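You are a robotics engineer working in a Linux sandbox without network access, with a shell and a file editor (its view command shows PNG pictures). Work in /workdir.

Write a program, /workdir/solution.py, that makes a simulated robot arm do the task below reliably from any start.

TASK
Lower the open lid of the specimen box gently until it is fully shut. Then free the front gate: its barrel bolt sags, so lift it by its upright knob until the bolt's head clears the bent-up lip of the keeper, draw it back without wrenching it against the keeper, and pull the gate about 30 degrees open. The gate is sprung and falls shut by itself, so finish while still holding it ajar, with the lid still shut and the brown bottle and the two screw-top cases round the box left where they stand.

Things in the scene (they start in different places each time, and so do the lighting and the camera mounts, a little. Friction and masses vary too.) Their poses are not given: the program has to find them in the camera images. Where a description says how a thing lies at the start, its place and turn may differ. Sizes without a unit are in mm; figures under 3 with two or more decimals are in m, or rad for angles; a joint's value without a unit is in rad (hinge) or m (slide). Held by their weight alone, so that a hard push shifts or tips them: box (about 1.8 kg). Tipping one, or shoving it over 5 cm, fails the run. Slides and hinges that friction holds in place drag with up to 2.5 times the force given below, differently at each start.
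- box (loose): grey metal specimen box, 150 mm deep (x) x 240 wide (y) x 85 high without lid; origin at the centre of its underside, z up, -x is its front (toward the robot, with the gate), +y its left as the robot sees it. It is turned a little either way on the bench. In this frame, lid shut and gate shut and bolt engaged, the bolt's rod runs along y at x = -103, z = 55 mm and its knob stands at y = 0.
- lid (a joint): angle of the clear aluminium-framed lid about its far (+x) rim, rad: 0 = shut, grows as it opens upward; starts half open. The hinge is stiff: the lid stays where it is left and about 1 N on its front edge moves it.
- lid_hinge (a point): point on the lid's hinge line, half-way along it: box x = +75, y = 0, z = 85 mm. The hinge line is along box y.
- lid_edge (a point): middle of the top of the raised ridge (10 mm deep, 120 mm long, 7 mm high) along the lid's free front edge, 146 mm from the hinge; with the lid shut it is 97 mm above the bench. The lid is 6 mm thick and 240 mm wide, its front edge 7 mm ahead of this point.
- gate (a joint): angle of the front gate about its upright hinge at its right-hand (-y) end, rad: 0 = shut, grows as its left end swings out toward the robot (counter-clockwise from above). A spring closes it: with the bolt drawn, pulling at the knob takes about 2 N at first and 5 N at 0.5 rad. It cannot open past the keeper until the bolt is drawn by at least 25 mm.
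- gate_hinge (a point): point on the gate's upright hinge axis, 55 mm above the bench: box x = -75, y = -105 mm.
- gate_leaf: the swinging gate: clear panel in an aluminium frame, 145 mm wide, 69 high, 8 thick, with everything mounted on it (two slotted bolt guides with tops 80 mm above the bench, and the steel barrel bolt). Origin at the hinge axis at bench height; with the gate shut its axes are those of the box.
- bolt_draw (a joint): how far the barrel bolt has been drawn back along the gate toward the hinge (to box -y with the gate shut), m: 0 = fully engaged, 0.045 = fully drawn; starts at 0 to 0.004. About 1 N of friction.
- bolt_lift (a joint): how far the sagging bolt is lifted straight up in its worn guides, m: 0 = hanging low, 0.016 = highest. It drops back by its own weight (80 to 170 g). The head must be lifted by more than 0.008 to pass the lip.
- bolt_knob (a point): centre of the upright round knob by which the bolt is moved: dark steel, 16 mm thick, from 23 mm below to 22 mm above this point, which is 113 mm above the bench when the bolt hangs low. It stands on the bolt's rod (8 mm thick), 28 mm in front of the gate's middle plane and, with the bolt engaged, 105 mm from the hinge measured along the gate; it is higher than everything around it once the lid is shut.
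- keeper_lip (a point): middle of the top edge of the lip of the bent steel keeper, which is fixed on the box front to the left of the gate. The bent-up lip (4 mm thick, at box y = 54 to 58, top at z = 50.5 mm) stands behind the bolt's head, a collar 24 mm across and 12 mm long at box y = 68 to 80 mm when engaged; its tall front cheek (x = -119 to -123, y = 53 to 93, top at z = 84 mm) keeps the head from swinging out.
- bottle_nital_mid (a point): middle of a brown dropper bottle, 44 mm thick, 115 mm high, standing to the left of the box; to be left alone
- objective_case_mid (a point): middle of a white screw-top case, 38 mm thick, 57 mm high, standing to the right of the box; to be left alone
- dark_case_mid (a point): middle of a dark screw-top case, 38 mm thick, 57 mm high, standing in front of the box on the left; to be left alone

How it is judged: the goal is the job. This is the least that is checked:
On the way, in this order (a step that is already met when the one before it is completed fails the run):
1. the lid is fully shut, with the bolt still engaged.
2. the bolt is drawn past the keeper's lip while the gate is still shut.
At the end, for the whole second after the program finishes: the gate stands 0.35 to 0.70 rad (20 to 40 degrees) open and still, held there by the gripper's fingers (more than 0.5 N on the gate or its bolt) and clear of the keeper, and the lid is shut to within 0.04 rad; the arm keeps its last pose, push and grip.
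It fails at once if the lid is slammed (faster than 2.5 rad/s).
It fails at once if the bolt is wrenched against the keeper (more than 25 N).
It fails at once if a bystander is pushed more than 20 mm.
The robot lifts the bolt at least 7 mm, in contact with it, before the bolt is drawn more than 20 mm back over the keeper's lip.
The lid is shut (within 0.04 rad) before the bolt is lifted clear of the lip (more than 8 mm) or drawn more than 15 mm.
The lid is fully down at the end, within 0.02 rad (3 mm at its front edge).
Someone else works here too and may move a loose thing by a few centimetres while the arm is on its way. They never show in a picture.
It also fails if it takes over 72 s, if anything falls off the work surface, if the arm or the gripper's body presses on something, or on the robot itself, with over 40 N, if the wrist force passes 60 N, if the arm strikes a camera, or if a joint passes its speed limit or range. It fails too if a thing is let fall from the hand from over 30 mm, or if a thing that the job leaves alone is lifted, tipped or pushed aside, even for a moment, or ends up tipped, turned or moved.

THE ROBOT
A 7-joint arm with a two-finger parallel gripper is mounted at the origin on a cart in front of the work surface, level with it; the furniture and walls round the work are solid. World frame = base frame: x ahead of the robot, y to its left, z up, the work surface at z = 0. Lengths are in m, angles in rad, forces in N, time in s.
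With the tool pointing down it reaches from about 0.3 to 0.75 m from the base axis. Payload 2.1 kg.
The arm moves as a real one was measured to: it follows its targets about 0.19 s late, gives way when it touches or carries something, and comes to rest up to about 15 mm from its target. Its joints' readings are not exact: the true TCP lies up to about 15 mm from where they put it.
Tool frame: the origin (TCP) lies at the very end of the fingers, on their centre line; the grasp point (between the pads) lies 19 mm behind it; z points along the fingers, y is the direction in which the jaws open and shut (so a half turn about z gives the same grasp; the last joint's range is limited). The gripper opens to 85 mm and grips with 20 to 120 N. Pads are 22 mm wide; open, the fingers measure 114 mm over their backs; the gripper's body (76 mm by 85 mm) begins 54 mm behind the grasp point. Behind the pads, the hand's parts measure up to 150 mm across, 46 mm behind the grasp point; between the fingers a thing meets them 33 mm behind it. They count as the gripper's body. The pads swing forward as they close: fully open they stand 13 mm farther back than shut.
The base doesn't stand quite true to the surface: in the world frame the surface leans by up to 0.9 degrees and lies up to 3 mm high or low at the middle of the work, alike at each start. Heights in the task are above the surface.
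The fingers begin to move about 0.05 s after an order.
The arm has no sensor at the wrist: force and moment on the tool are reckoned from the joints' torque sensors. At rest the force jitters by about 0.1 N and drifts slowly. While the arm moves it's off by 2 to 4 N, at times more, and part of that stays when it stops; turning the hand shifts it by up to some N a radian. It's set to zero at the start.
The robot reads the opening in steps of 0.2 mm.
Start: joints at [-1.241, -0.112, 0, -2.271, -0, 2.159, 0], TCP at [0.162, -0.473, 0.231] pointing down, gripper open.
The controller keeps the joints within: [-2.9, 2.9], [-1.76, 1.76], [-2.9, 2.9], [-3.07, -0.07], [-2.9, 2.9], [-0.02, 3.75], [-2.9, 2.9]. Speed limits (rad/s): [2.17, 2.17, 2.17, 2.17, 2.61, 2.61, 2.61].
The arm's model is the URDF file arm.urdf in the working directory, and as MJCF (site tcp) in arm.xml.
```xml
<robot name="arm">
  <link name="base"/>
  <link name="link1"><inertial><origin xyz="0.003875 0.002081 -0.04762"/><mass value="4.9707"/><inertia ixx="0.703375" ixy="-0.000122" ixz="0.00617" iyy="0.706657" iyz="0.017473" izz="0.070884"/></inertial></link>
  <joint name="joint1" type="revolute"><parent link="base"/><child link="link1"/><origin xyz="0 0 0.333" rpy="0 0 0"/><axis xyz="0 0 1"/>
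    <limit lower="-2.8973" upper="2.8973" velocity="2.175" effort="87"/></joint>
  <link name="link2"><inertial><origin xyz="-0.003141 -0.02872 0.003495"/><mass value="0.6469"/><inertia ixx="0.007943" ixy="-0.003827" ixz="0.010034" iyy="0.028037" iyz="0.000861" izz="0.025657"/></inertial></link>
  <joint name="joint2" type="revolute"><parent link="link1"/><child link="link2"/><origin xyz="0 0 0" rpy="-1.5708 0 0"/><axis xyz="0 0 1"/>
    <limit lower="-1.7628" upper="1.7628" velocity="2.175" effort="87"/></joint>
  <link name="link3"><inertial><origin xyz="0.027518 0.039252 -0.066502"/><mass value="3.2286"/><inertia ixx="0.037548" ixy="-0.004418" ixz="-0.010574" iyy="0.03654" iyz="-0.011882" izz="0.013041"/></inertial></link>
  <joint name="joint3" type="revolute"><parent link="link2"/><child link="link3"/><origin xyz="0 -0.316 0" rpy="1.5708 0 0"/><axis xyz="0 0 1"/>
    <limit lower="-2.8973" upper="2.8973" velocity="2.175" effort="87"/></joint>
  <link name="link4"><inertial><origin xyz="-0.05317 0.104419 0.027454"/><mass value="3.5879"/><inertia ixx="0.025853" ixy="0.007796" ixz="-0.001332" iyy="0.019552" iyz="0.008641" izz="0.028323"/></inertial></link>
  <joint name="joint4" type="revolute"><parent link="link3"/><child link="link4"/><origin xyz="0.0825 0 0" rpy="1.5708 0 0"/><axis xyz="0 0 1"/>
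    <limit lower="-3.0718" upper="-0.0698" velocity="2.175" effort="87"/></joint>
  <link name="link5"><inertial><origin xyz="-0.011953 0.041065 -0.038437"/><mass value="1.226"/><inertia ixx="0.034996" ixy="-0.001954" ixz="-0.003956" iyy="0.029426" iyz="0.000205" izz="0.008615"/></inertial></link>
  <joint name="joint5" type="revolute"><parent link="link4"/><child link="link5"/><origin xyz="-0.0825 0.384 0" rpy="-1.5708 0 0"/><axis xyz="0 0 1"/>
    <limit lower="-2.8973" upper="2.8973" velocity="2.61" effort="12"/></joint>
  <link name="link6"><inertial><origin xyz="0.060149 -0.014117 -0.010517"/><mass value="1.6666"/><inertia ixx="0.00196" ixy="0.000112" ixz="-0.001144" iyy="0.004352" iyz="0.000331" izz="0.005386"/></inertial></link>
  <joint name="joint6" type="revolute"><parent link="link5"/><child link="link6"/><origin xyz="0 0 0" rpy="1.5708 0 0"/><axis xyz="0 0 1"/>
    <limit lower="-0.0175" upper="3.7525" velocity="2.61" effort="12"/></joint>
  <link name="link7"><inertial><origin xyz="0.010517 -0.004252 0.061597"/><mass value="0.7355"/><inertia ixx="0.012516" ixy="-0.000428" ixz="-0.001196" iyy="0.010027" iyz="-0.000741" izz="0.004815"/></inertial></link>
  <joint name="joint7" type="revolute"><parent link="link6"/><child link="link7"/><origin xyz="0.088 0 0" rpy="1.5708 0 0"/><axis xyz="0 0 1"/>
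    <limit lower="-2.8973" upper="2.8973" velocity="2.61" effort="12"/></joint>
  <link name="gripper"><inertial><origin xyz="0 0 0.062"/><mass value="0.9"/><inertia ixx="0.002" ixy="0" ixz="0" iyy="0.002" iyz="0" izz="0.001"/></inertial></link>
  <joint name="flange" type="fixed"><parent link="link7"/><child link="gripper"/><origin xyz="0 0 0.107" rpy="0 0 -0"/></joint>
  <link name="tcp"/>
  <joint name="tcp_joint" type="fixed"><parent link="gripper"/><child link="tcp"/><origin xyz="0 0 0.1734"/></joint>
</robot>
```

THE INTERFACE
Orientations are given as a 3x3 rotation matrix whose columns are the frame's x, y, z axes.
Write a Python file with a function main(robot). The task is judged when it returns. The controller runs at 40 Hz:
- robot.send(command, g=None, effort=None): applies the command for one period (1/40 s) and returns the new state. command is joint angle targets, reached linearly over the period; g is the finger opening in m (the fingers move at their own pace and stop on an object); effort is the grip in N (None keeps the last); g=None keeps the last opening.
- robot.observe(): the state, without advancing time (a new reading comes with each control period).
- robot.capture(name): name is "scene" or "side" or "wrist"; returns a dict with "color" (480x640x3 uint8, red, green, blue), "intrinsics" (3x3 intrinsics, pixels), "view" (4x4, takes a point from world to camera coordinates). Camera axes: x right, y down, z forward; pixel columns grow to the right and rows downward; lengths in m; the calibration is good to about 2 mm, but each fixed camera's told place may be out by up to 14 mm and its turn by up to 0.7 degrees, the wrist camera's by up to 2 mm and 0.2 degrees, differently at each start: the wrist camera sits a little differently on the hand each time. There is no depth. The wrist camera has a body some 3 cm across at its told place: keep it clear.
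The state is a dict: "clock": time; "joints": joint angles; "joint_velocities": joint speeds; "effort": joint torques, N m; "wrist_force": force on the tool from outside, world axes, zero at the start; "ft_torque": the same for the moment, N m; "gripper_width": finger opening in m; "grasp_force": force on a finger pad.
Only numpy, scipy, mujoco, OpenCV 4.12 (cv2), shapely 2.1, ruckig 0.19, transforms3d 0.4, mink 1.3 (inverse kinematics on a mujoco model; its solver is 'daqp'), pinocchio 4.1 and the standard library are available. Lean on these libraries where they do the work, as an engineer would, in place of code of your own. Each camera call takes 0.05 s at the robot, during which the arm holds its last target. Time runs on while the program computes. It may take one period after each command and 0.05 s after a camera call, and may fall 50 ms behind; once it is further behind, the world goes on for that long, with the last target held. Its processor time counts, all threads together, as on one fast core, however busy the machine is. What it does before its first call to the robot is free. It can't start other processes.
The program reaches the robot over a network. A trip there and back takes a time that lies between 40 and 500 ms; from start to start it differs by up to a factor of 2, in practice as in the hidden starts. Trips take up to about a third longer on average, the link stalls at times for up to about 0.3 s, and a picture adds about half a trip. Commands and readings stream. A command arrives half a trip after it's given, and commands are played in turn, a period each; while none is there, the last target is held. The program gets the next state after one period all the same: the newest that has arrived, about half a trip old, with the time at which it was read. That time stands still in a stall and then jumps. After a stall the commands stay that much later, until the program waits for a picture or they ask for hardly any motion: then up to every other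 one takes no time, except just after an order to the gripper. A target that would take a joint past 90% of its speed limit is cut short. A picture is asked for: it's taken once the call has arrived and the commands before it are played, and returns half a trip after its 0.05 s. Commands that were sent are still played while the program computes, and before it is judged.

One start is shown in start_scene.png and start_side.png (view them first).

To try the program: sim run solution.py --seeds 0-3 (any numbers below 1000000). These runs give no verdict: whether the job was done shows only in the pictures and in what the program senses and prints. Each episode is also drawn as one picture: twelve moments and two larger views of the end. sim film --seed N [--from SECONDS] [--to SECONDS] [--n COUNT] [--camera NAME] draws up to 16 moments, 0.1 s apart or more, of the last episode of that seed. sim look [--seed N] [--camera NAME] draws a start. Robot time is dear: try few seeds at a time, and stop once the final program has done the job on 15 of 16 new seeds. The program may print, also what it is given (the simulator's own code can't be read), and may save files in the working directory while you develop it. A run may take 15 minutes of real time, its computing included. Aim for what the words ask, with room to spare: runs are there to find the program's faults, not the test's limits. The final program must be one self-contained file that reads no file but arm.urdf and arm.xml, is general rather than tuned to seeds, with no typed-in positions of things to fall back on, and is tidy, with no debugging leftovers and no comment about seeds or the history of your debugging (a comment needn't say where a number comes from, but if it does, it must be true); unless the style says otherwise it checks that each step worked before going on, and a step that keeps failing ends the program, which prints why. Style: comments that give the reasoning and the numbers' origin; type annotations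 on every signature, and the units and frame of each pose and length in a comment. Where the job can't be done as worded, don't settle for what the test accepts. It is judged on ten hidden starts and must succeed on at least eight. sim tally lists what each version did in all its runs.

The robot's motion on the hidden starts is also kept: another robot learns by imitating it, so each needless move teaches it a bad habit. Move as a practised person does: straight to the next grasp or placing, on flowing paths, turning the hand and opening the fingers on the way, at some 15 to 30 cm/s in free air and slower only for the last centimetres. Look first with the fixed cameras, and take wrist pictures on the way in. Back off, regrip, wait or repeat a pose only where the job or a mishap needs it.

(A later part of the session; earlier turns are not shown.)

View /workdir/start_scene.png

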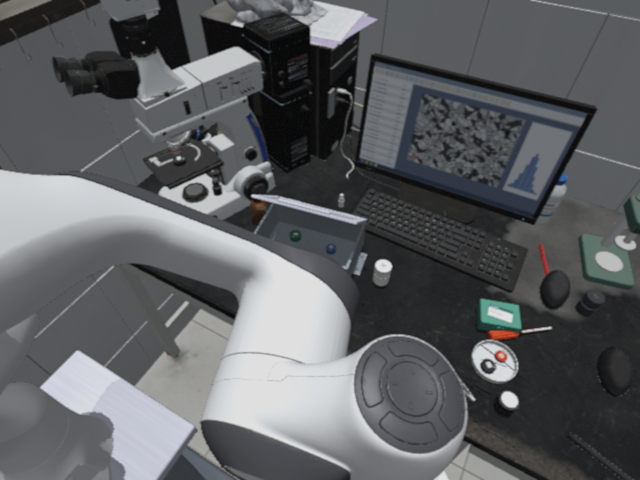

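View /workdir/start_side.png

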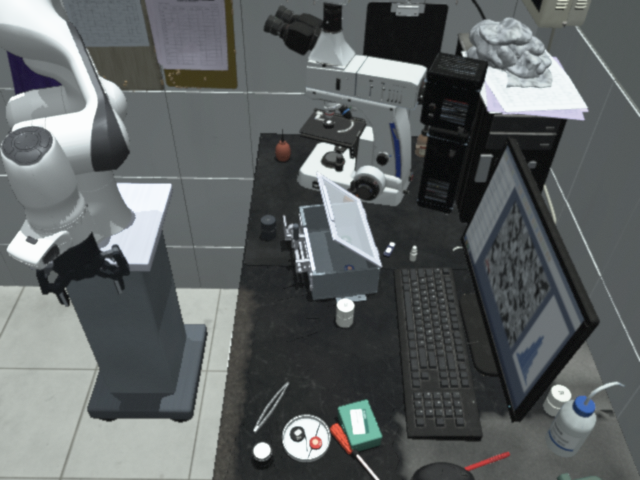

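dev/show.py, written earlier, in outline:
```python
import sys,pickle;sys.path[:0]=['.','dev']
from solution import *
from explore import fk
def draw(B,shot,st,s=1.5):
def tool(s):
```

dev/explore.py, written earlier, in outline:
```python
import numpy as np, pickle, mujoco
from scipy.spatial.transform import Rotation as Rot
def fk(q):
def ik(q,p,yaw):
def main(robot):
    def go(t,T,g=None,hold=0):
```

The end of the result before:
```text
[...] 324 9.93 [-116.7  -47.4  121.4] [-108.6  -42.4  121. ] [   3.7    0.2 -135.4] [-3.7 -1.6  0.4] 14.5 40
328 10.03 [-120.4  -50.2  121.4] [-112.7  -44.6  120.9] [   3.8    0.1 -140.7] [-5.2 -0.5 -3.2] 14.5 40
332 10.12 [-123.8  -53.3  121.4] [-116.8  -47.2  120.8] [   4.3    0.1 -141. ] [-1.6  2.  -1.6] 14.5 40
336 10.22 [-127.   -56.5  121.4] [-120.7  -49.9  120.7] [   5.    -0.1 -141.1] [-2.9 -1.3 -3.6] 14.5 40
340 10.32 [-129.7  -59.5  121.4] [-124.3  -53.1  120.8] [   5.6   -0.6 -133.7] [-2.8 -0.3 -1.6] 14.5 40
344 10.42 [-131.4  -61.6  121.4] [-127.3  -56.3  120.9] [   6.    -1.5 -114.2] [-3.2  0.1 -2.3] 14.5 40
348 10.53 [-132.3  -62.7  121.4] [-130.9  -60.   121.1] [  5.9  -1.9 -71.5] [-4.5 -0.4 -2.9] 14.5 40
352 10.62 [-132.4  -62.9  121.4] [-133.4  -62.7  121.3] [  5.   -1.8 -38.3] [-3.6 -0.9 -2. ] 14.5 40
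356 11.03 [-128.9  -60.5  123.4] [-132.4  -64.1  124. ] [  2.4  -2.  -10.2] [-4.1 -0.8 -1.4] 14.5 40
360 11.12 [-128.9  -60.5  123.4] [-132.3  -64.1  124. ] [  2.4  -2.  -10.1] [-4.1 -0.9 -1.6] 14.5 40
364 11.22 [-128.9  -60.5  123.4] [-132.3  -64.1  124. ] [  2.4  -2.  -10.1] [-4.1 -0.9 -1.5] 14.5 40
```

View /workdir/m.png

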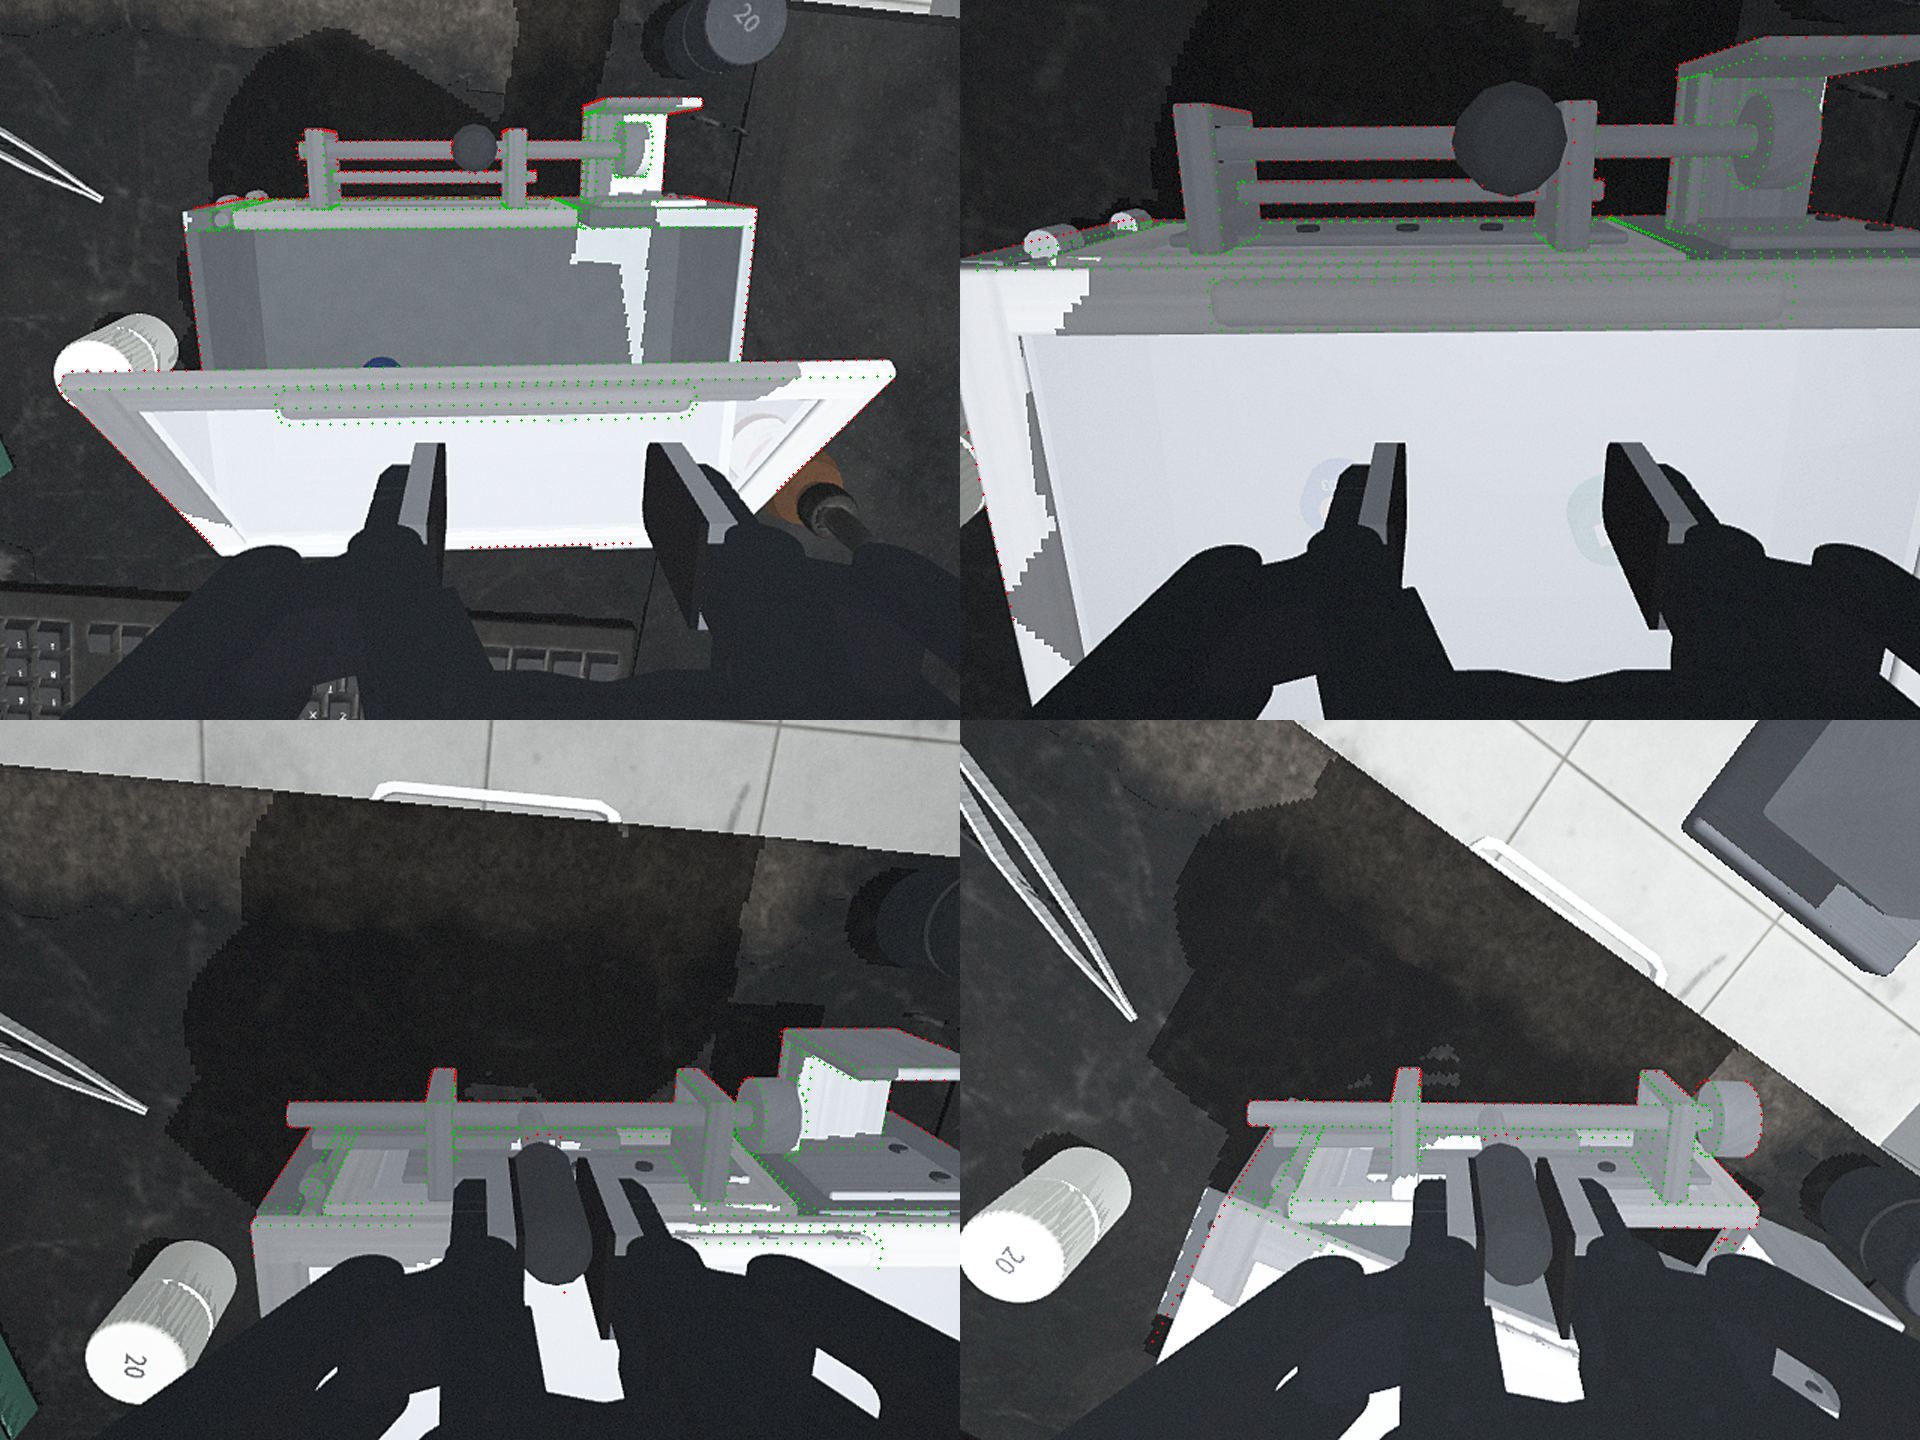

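```bash
cd /workdir; cat > dev/e.py <<'E'
import sys;sys.path[:0]=['.','dev']
from show import *
np.set_printoptions(precision=4)
log,pics,last=pickle.load(open('data/run_3950035411.pkl','rb'));B=BoxModel()
st=log[0][3].copy();sp=np.array([0.05, 0.05, 0.0001, 0.001, 0.001, 0.2, 0.2, 1e-4, 1e-3, 1e-4])
a=B.refine(Picture(pics[0][1]),st,st,sp,(3,2,2));print(a)
st[6:]=0,.5,.038,.013;sp[7]=.2;B.place_hand(tool(pics[-2][2]),.016)
b=B.refine(Picture(pics[-2][1]),st,st,sp,(3,2,2));print(b)
def rect(shot,st,z):
    g=np.stack(np.meshgrid(np.arange(-.1,.1,.00025),np.arange(-.08,-.18,-.00025),[z]),-1)[:,:,0]
    uv=Picture(shot).project(Rotation.from_euler('XYZ',st[3:6]).apply(g.reshape(-1,3))+st[:3])[0].reshape(*g.shape[:2],2).astype(np.float32)
    im=cv2.remap(shot['color'][...,::-1].copy(),uv,None,cv2.INTER_CUBIC)
    for x in range(0,800,80): cv2.line(im,(x,0),(x,400),(0,120,0),1)
    for y in range(0,400,80): cv2.line(im,(0,y),(800,y),(0,120,0),1)
    return im
F=list(fits(log,pics,last))
sh=dict(pics[0][1]);sh['color']=cv2.imread('looks/6.png')[...,::-1].copy()
cv2.imwrite('m.png',np.hstack([np.vstack([rect(pics[0][1],a.state,.002),rect(sh,np.array([0.5892,-0.2095,-0.0225,0.012,0.0135,-0.0386]),.002),rect(F[-1][0],F[-2][2],.002)]),draw(B,pics[-2][1],b.state,6)[1000:2200,1400:2400]]))
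E
python dev/e.py
```

View /workdir/m.png

```text
Fit(state=array([ 0.5632, -0.2922, -0.0002,  0.    ,  0.    ,  0.0898,  0.6939,  0.    ,  0.002 , -0.    ]), support=0.8016545412865181)
Fit(state=array([ 0.5574, -0.2929, -0.0002,  0.    , -0.    ,  0.1132, -0.002 ,  0.4814,  0.038 ,  0.013 ]), support=0.5232442877497332)
```

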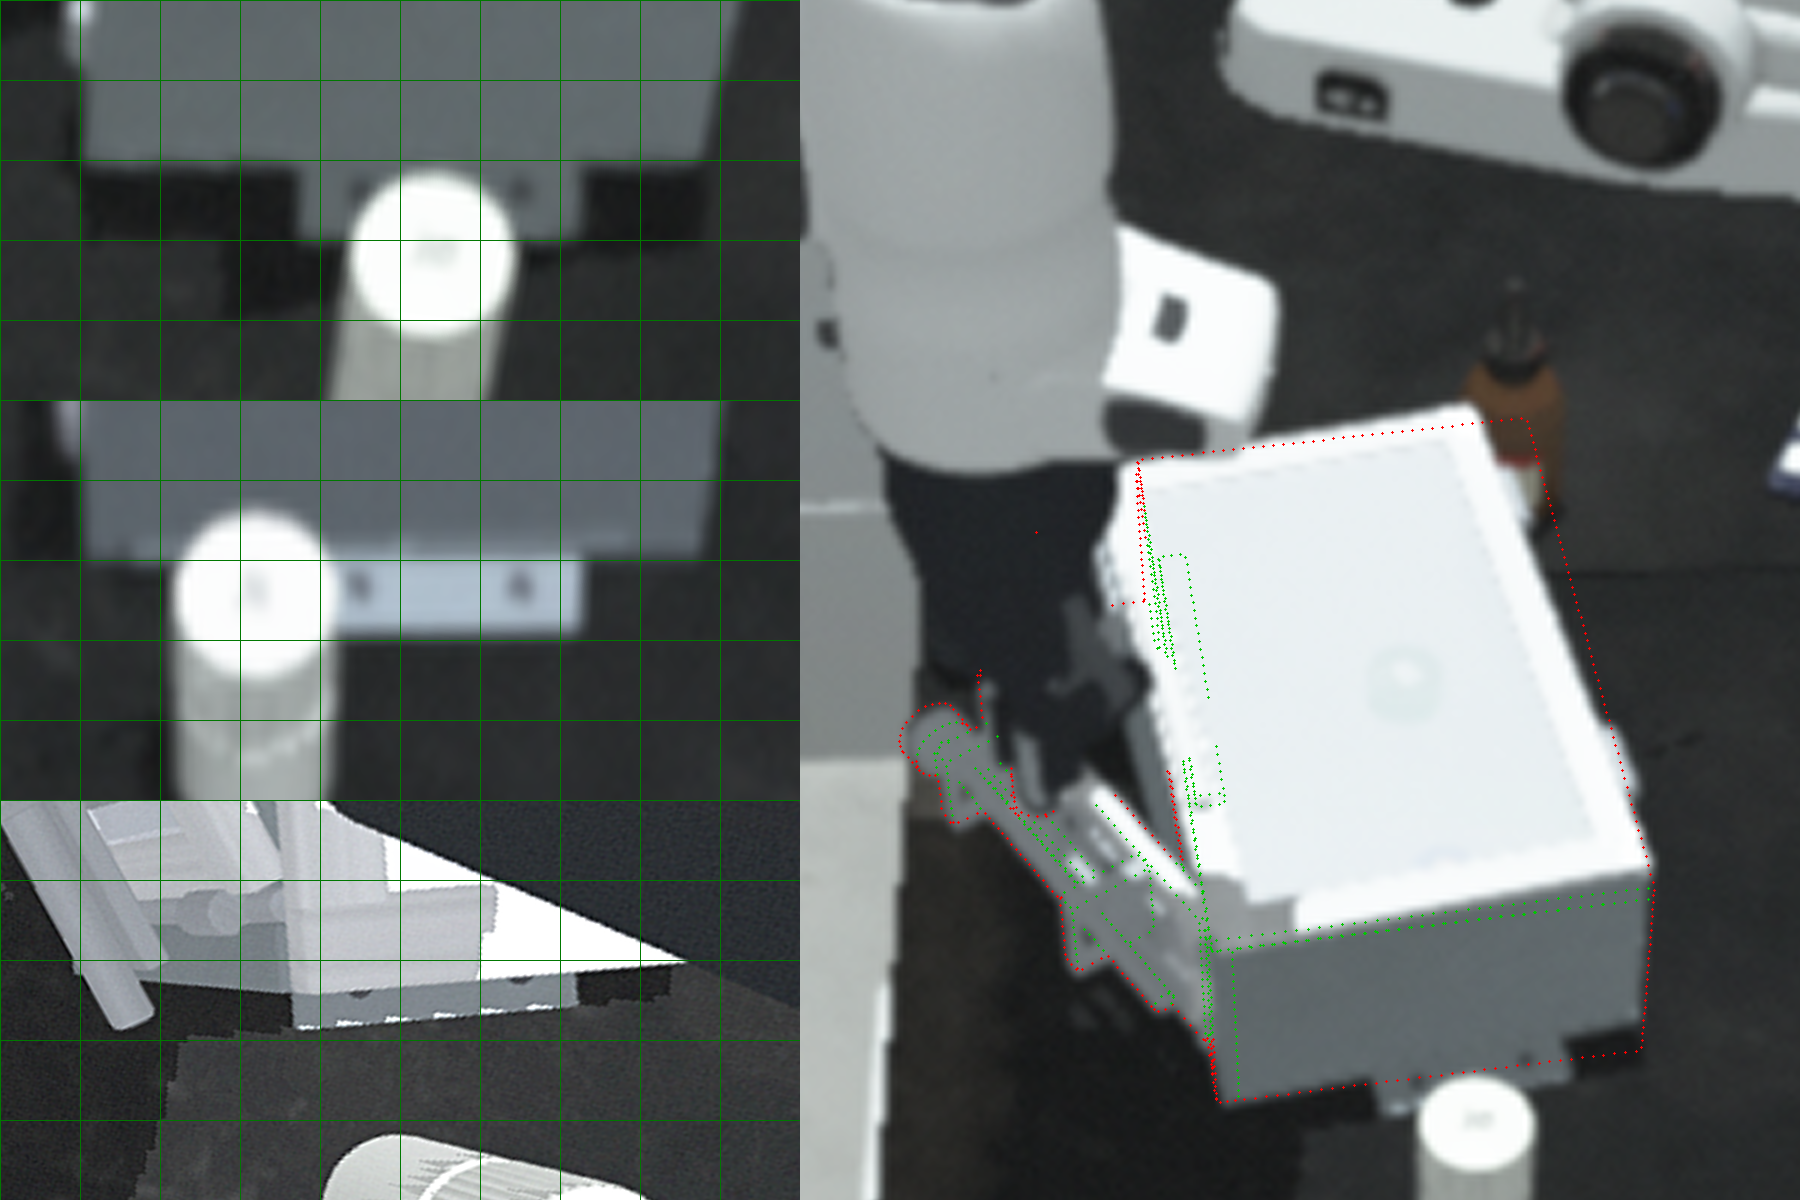

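```bash
cd /workdir; sim film --seed 0 --from 9.2 --to 11.4 --n 12 --camera wrist; cat > dev/f.py <<'E'
import sys;sys.path[:0]=['.','dev']
from show import *
import explore as X
np.set_printoptions(precision=2)
log,pics,last=pickle.load(open(f'data/run_{sys.argv[1]}.pkl','rb'))
for i in range(int(sys.argv[2]),len(log),2):
    c,w,s,b=log[i];U=Rotation.from_euler('z',-b[5]);p,R=fk(s['joints']);e=(Rotation.from_matrix(R)*DOWN.inv()).as_euler('XYZ')
    print(i,'%.2f %.3f'%(s['clock'],e[2]-b[5]),U.apply(p-b[:3])*1e3,U.apply(s['wrist_force']),U.apply(s['ft_torque']),s['effort'][6].round(2))
E
python dev/f.py 3950035411 280
```

```text
picture: /workdir/pics/part_0_0.png
280 8.53 0.004 [-104.65   -8.41  119.8 ] [-4.54  0.92 -2.59] [0.24 0.81 0.19] -0.21
282 8.57 0.003 [-104.66  -10.94  119.83] [-4.98  1.27 -2.62] [0.31 0.9  0.22] -0.17
284 8.62 0.003 [-104.69  -13.81  119.88] [-5.56  0.03 -3.41] [0.07 1.04 0.24] -0.14
286 8.68 0.003 [-104.73  -16.82  119.89] [-5.57  0.37 -2.68] [0.14 1.01 0.23] -0.15
288 8.72 0.002 [-104.77  -19.96  119.96] [-5.5   0.43 -2.42] [0.13 1.02 0.24] -0.14
290 8.78 0.002 [-104.83  -23.13  120.02] [-4.76  0.51 -3.04] [0.12 0.94 0.22] -0.16
292 8.82 0.001 [-104.86  -26.29  120.07] [-5.5   1.16 -3.2 ] [0.21 1.05 0.26] -0.13
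294 8.88 0.001 [-104.89  -29.38  120.15] [-5.58  1.13 -2.96] [0.22 1.07 0.26] -0.12
296 8.93 0.001 [-104.93  -32.29  120.23] [-5.43  0.36 -2.24] [0.1  1.05 0.25] -0.12
298 8.97 0.001 [-104.96  -34.8   120.29] [-6.14 -1.39 -2.19] [-0.17  1.18  0.25] -0.1
300 9.03 0.000 [-105.    -36.81  120.38] [-7.42 -1.46 -2.7 ] [-0.23  1.42  0.32] -0.02
302 9.38 0.001 [-103.69  -39.81  121.43] [-6.99 -0.79 -2.15] [-0.11  1.35  0.32] -0.05
304 9.43 0.001 [-103.69  -39.8   121.42] [-7.12 -0.81 -2.16] [-0.12  1.36  0.31] -0.05
306 9.47 0.001 [-103.7   -39.81  121.42] [-7.01 -0.8  -2.18] [-0.11  1.36  0.31] -0.05
308 9.53 0.001 [-103.7   -39.81  121.42] [-7.02 -0.85 -2.21] [-0.11  1.35  0.31] -0.05
310 9.57 0.001 [-103.7   -39.8   121.42] [-7.07 -0.83 -2.22] [-0.11  1.36  0.31] -0.06
312 9.62 0.002 [-103.71  -39.83  121.43] [-6.78 -0.74 -2.18] [-0.11  1.3   0.29] -0.09
314 9.68 0.004 [-103.81  -39.93  121.42] [-6.64 -1.55 -1.93] [-0.22  1.21  0.27] -0.12
316 9.72 0.010 [-104.01  -40.16  121.42] [-5.3  -1.78 -2.28] [-0.29  0.92  0.2 ] -0.21
318 9.78 0.019 [-104.45  -40.5   121.38] [-5.56 -1.99 -2.11] [-0.32  1.    0.18] -0.23
320 9.82 0.033 [-105.43  -40.97  121.29] [-4.4  -1.46 -1.3 ] [-0.18  0.8   0.15] -0.27
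322 9.88 0.052 [-106.84  -41.62  121.16] [-4.18 -1.21 -1.11] [-0.16  0.71  0.17] -0.26
324 9.93 0.077 [-108.61  -42.43  121.04] [-3.69 -1.61  0.44] [-0.15  0.56  0.18] -0.22
326 9.97 0.105 [-110.64  -43.46  120.96] [-4.46 -2.54 -0.92] [-0.37  0.62  0.24] -0.12
328 10.03 0.136 [-112.74  -44.64  120.92] [-5.2  -0.46 -3.2 ] [-0.13  0.76  0.32] -0.02
330 10.07 0.168 [-114.83  -45.89  120.85] [-3.23  0.72 -2.73] [0.11 0.39 0.26] -0.08
332 10.12 0.201 [-116.83  -47.19  120.83] [-1.6   1.96 -1.6 ] [0.39 0.11 0.2 ] -0.16
334 10.18 0.233 [-118.78  -48.53  120.78] [-1.8  -0.47 -2.9 ] [-0.08  0.14  0.19] -0.16
336 10.22 0.265 [-120.67  -49.95  120.74] [-2.9  -1.31 -3.57] [-0.27  0.3   0.22] -0.1
338 10.27 0.292 [-122.21  -51.21  120.73] [-2.84 -1.84 -3.07] [-0.32  0.29  0.23] -0.11
340 10.32 0.329 [-124.26  -53.09  120.75] [-2.84 -0.34 -1.56] [0.01 0.28 0.23] -0.12
342 10.38 0.361 [-125.97  -54.82  120.81] [-3.39  0.22 -2.  ] [0.11 0.39 0.25] -0.08
344 10.42 0.387 [-127.35  -56.3   120.89] [-3.2   0.07 -2.32] [0.06 0.34 0.24] -0.08
346 10.47 0.422 [-129.26  -58.34  121.04] [-2.41  1.19 -3.3 ] [0.2  0.21 0.19] -0.12
348 10.53 0.448 [-130.89  -60.04  121.12] [-4.51 -0.35 -2.95] [-0.08  0.54  0.28] 0.01
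350 10.57 0.470 [-132.37  -61.61  121.2 ] [-3.69 -0.87 -2.29] [-0.14  0.37  0.23] -0.03
352 10.62 0.485 [-133.41  -62.75  121.29] [-3.58 -0.93 -1.97] [-0.13  0.36  0.24] -0.05
354 10.97 0.517 [-132.35  -64.06  123.99] [-4.05 -0.78 -1.35] [0.   0.56 0.22] -0.14
356 11.03 0.517 [-132.36  -64.08  123.99] [-4.05 -0.75 -1.44] [-0.    0.56  0.23] -0.14
358 11.07 0.517 [-132.35  -64.09  124.  ] [-4.   -0.77 -1.53] [-0.01  0.56  0.23] -0.14
360 11.12 0.517 [-132.33  -64.07  124.01] [-4.05 -0.95 -1.62] [-0.03  0.57  0.23] -0.14
362 11.18 0.517 [-132.33  -64.07  124.01] [-4.21 -0.93 -1.6 ] [-0.03  0.59  0.22] -0.13
364 11.22 0.517 [-132.34  -64.08  124.01] [-4.11 -0.92 -1.53] [-0.02  0.59  0.23] -0.14
```

View /workdir/pics/part_0_0.png

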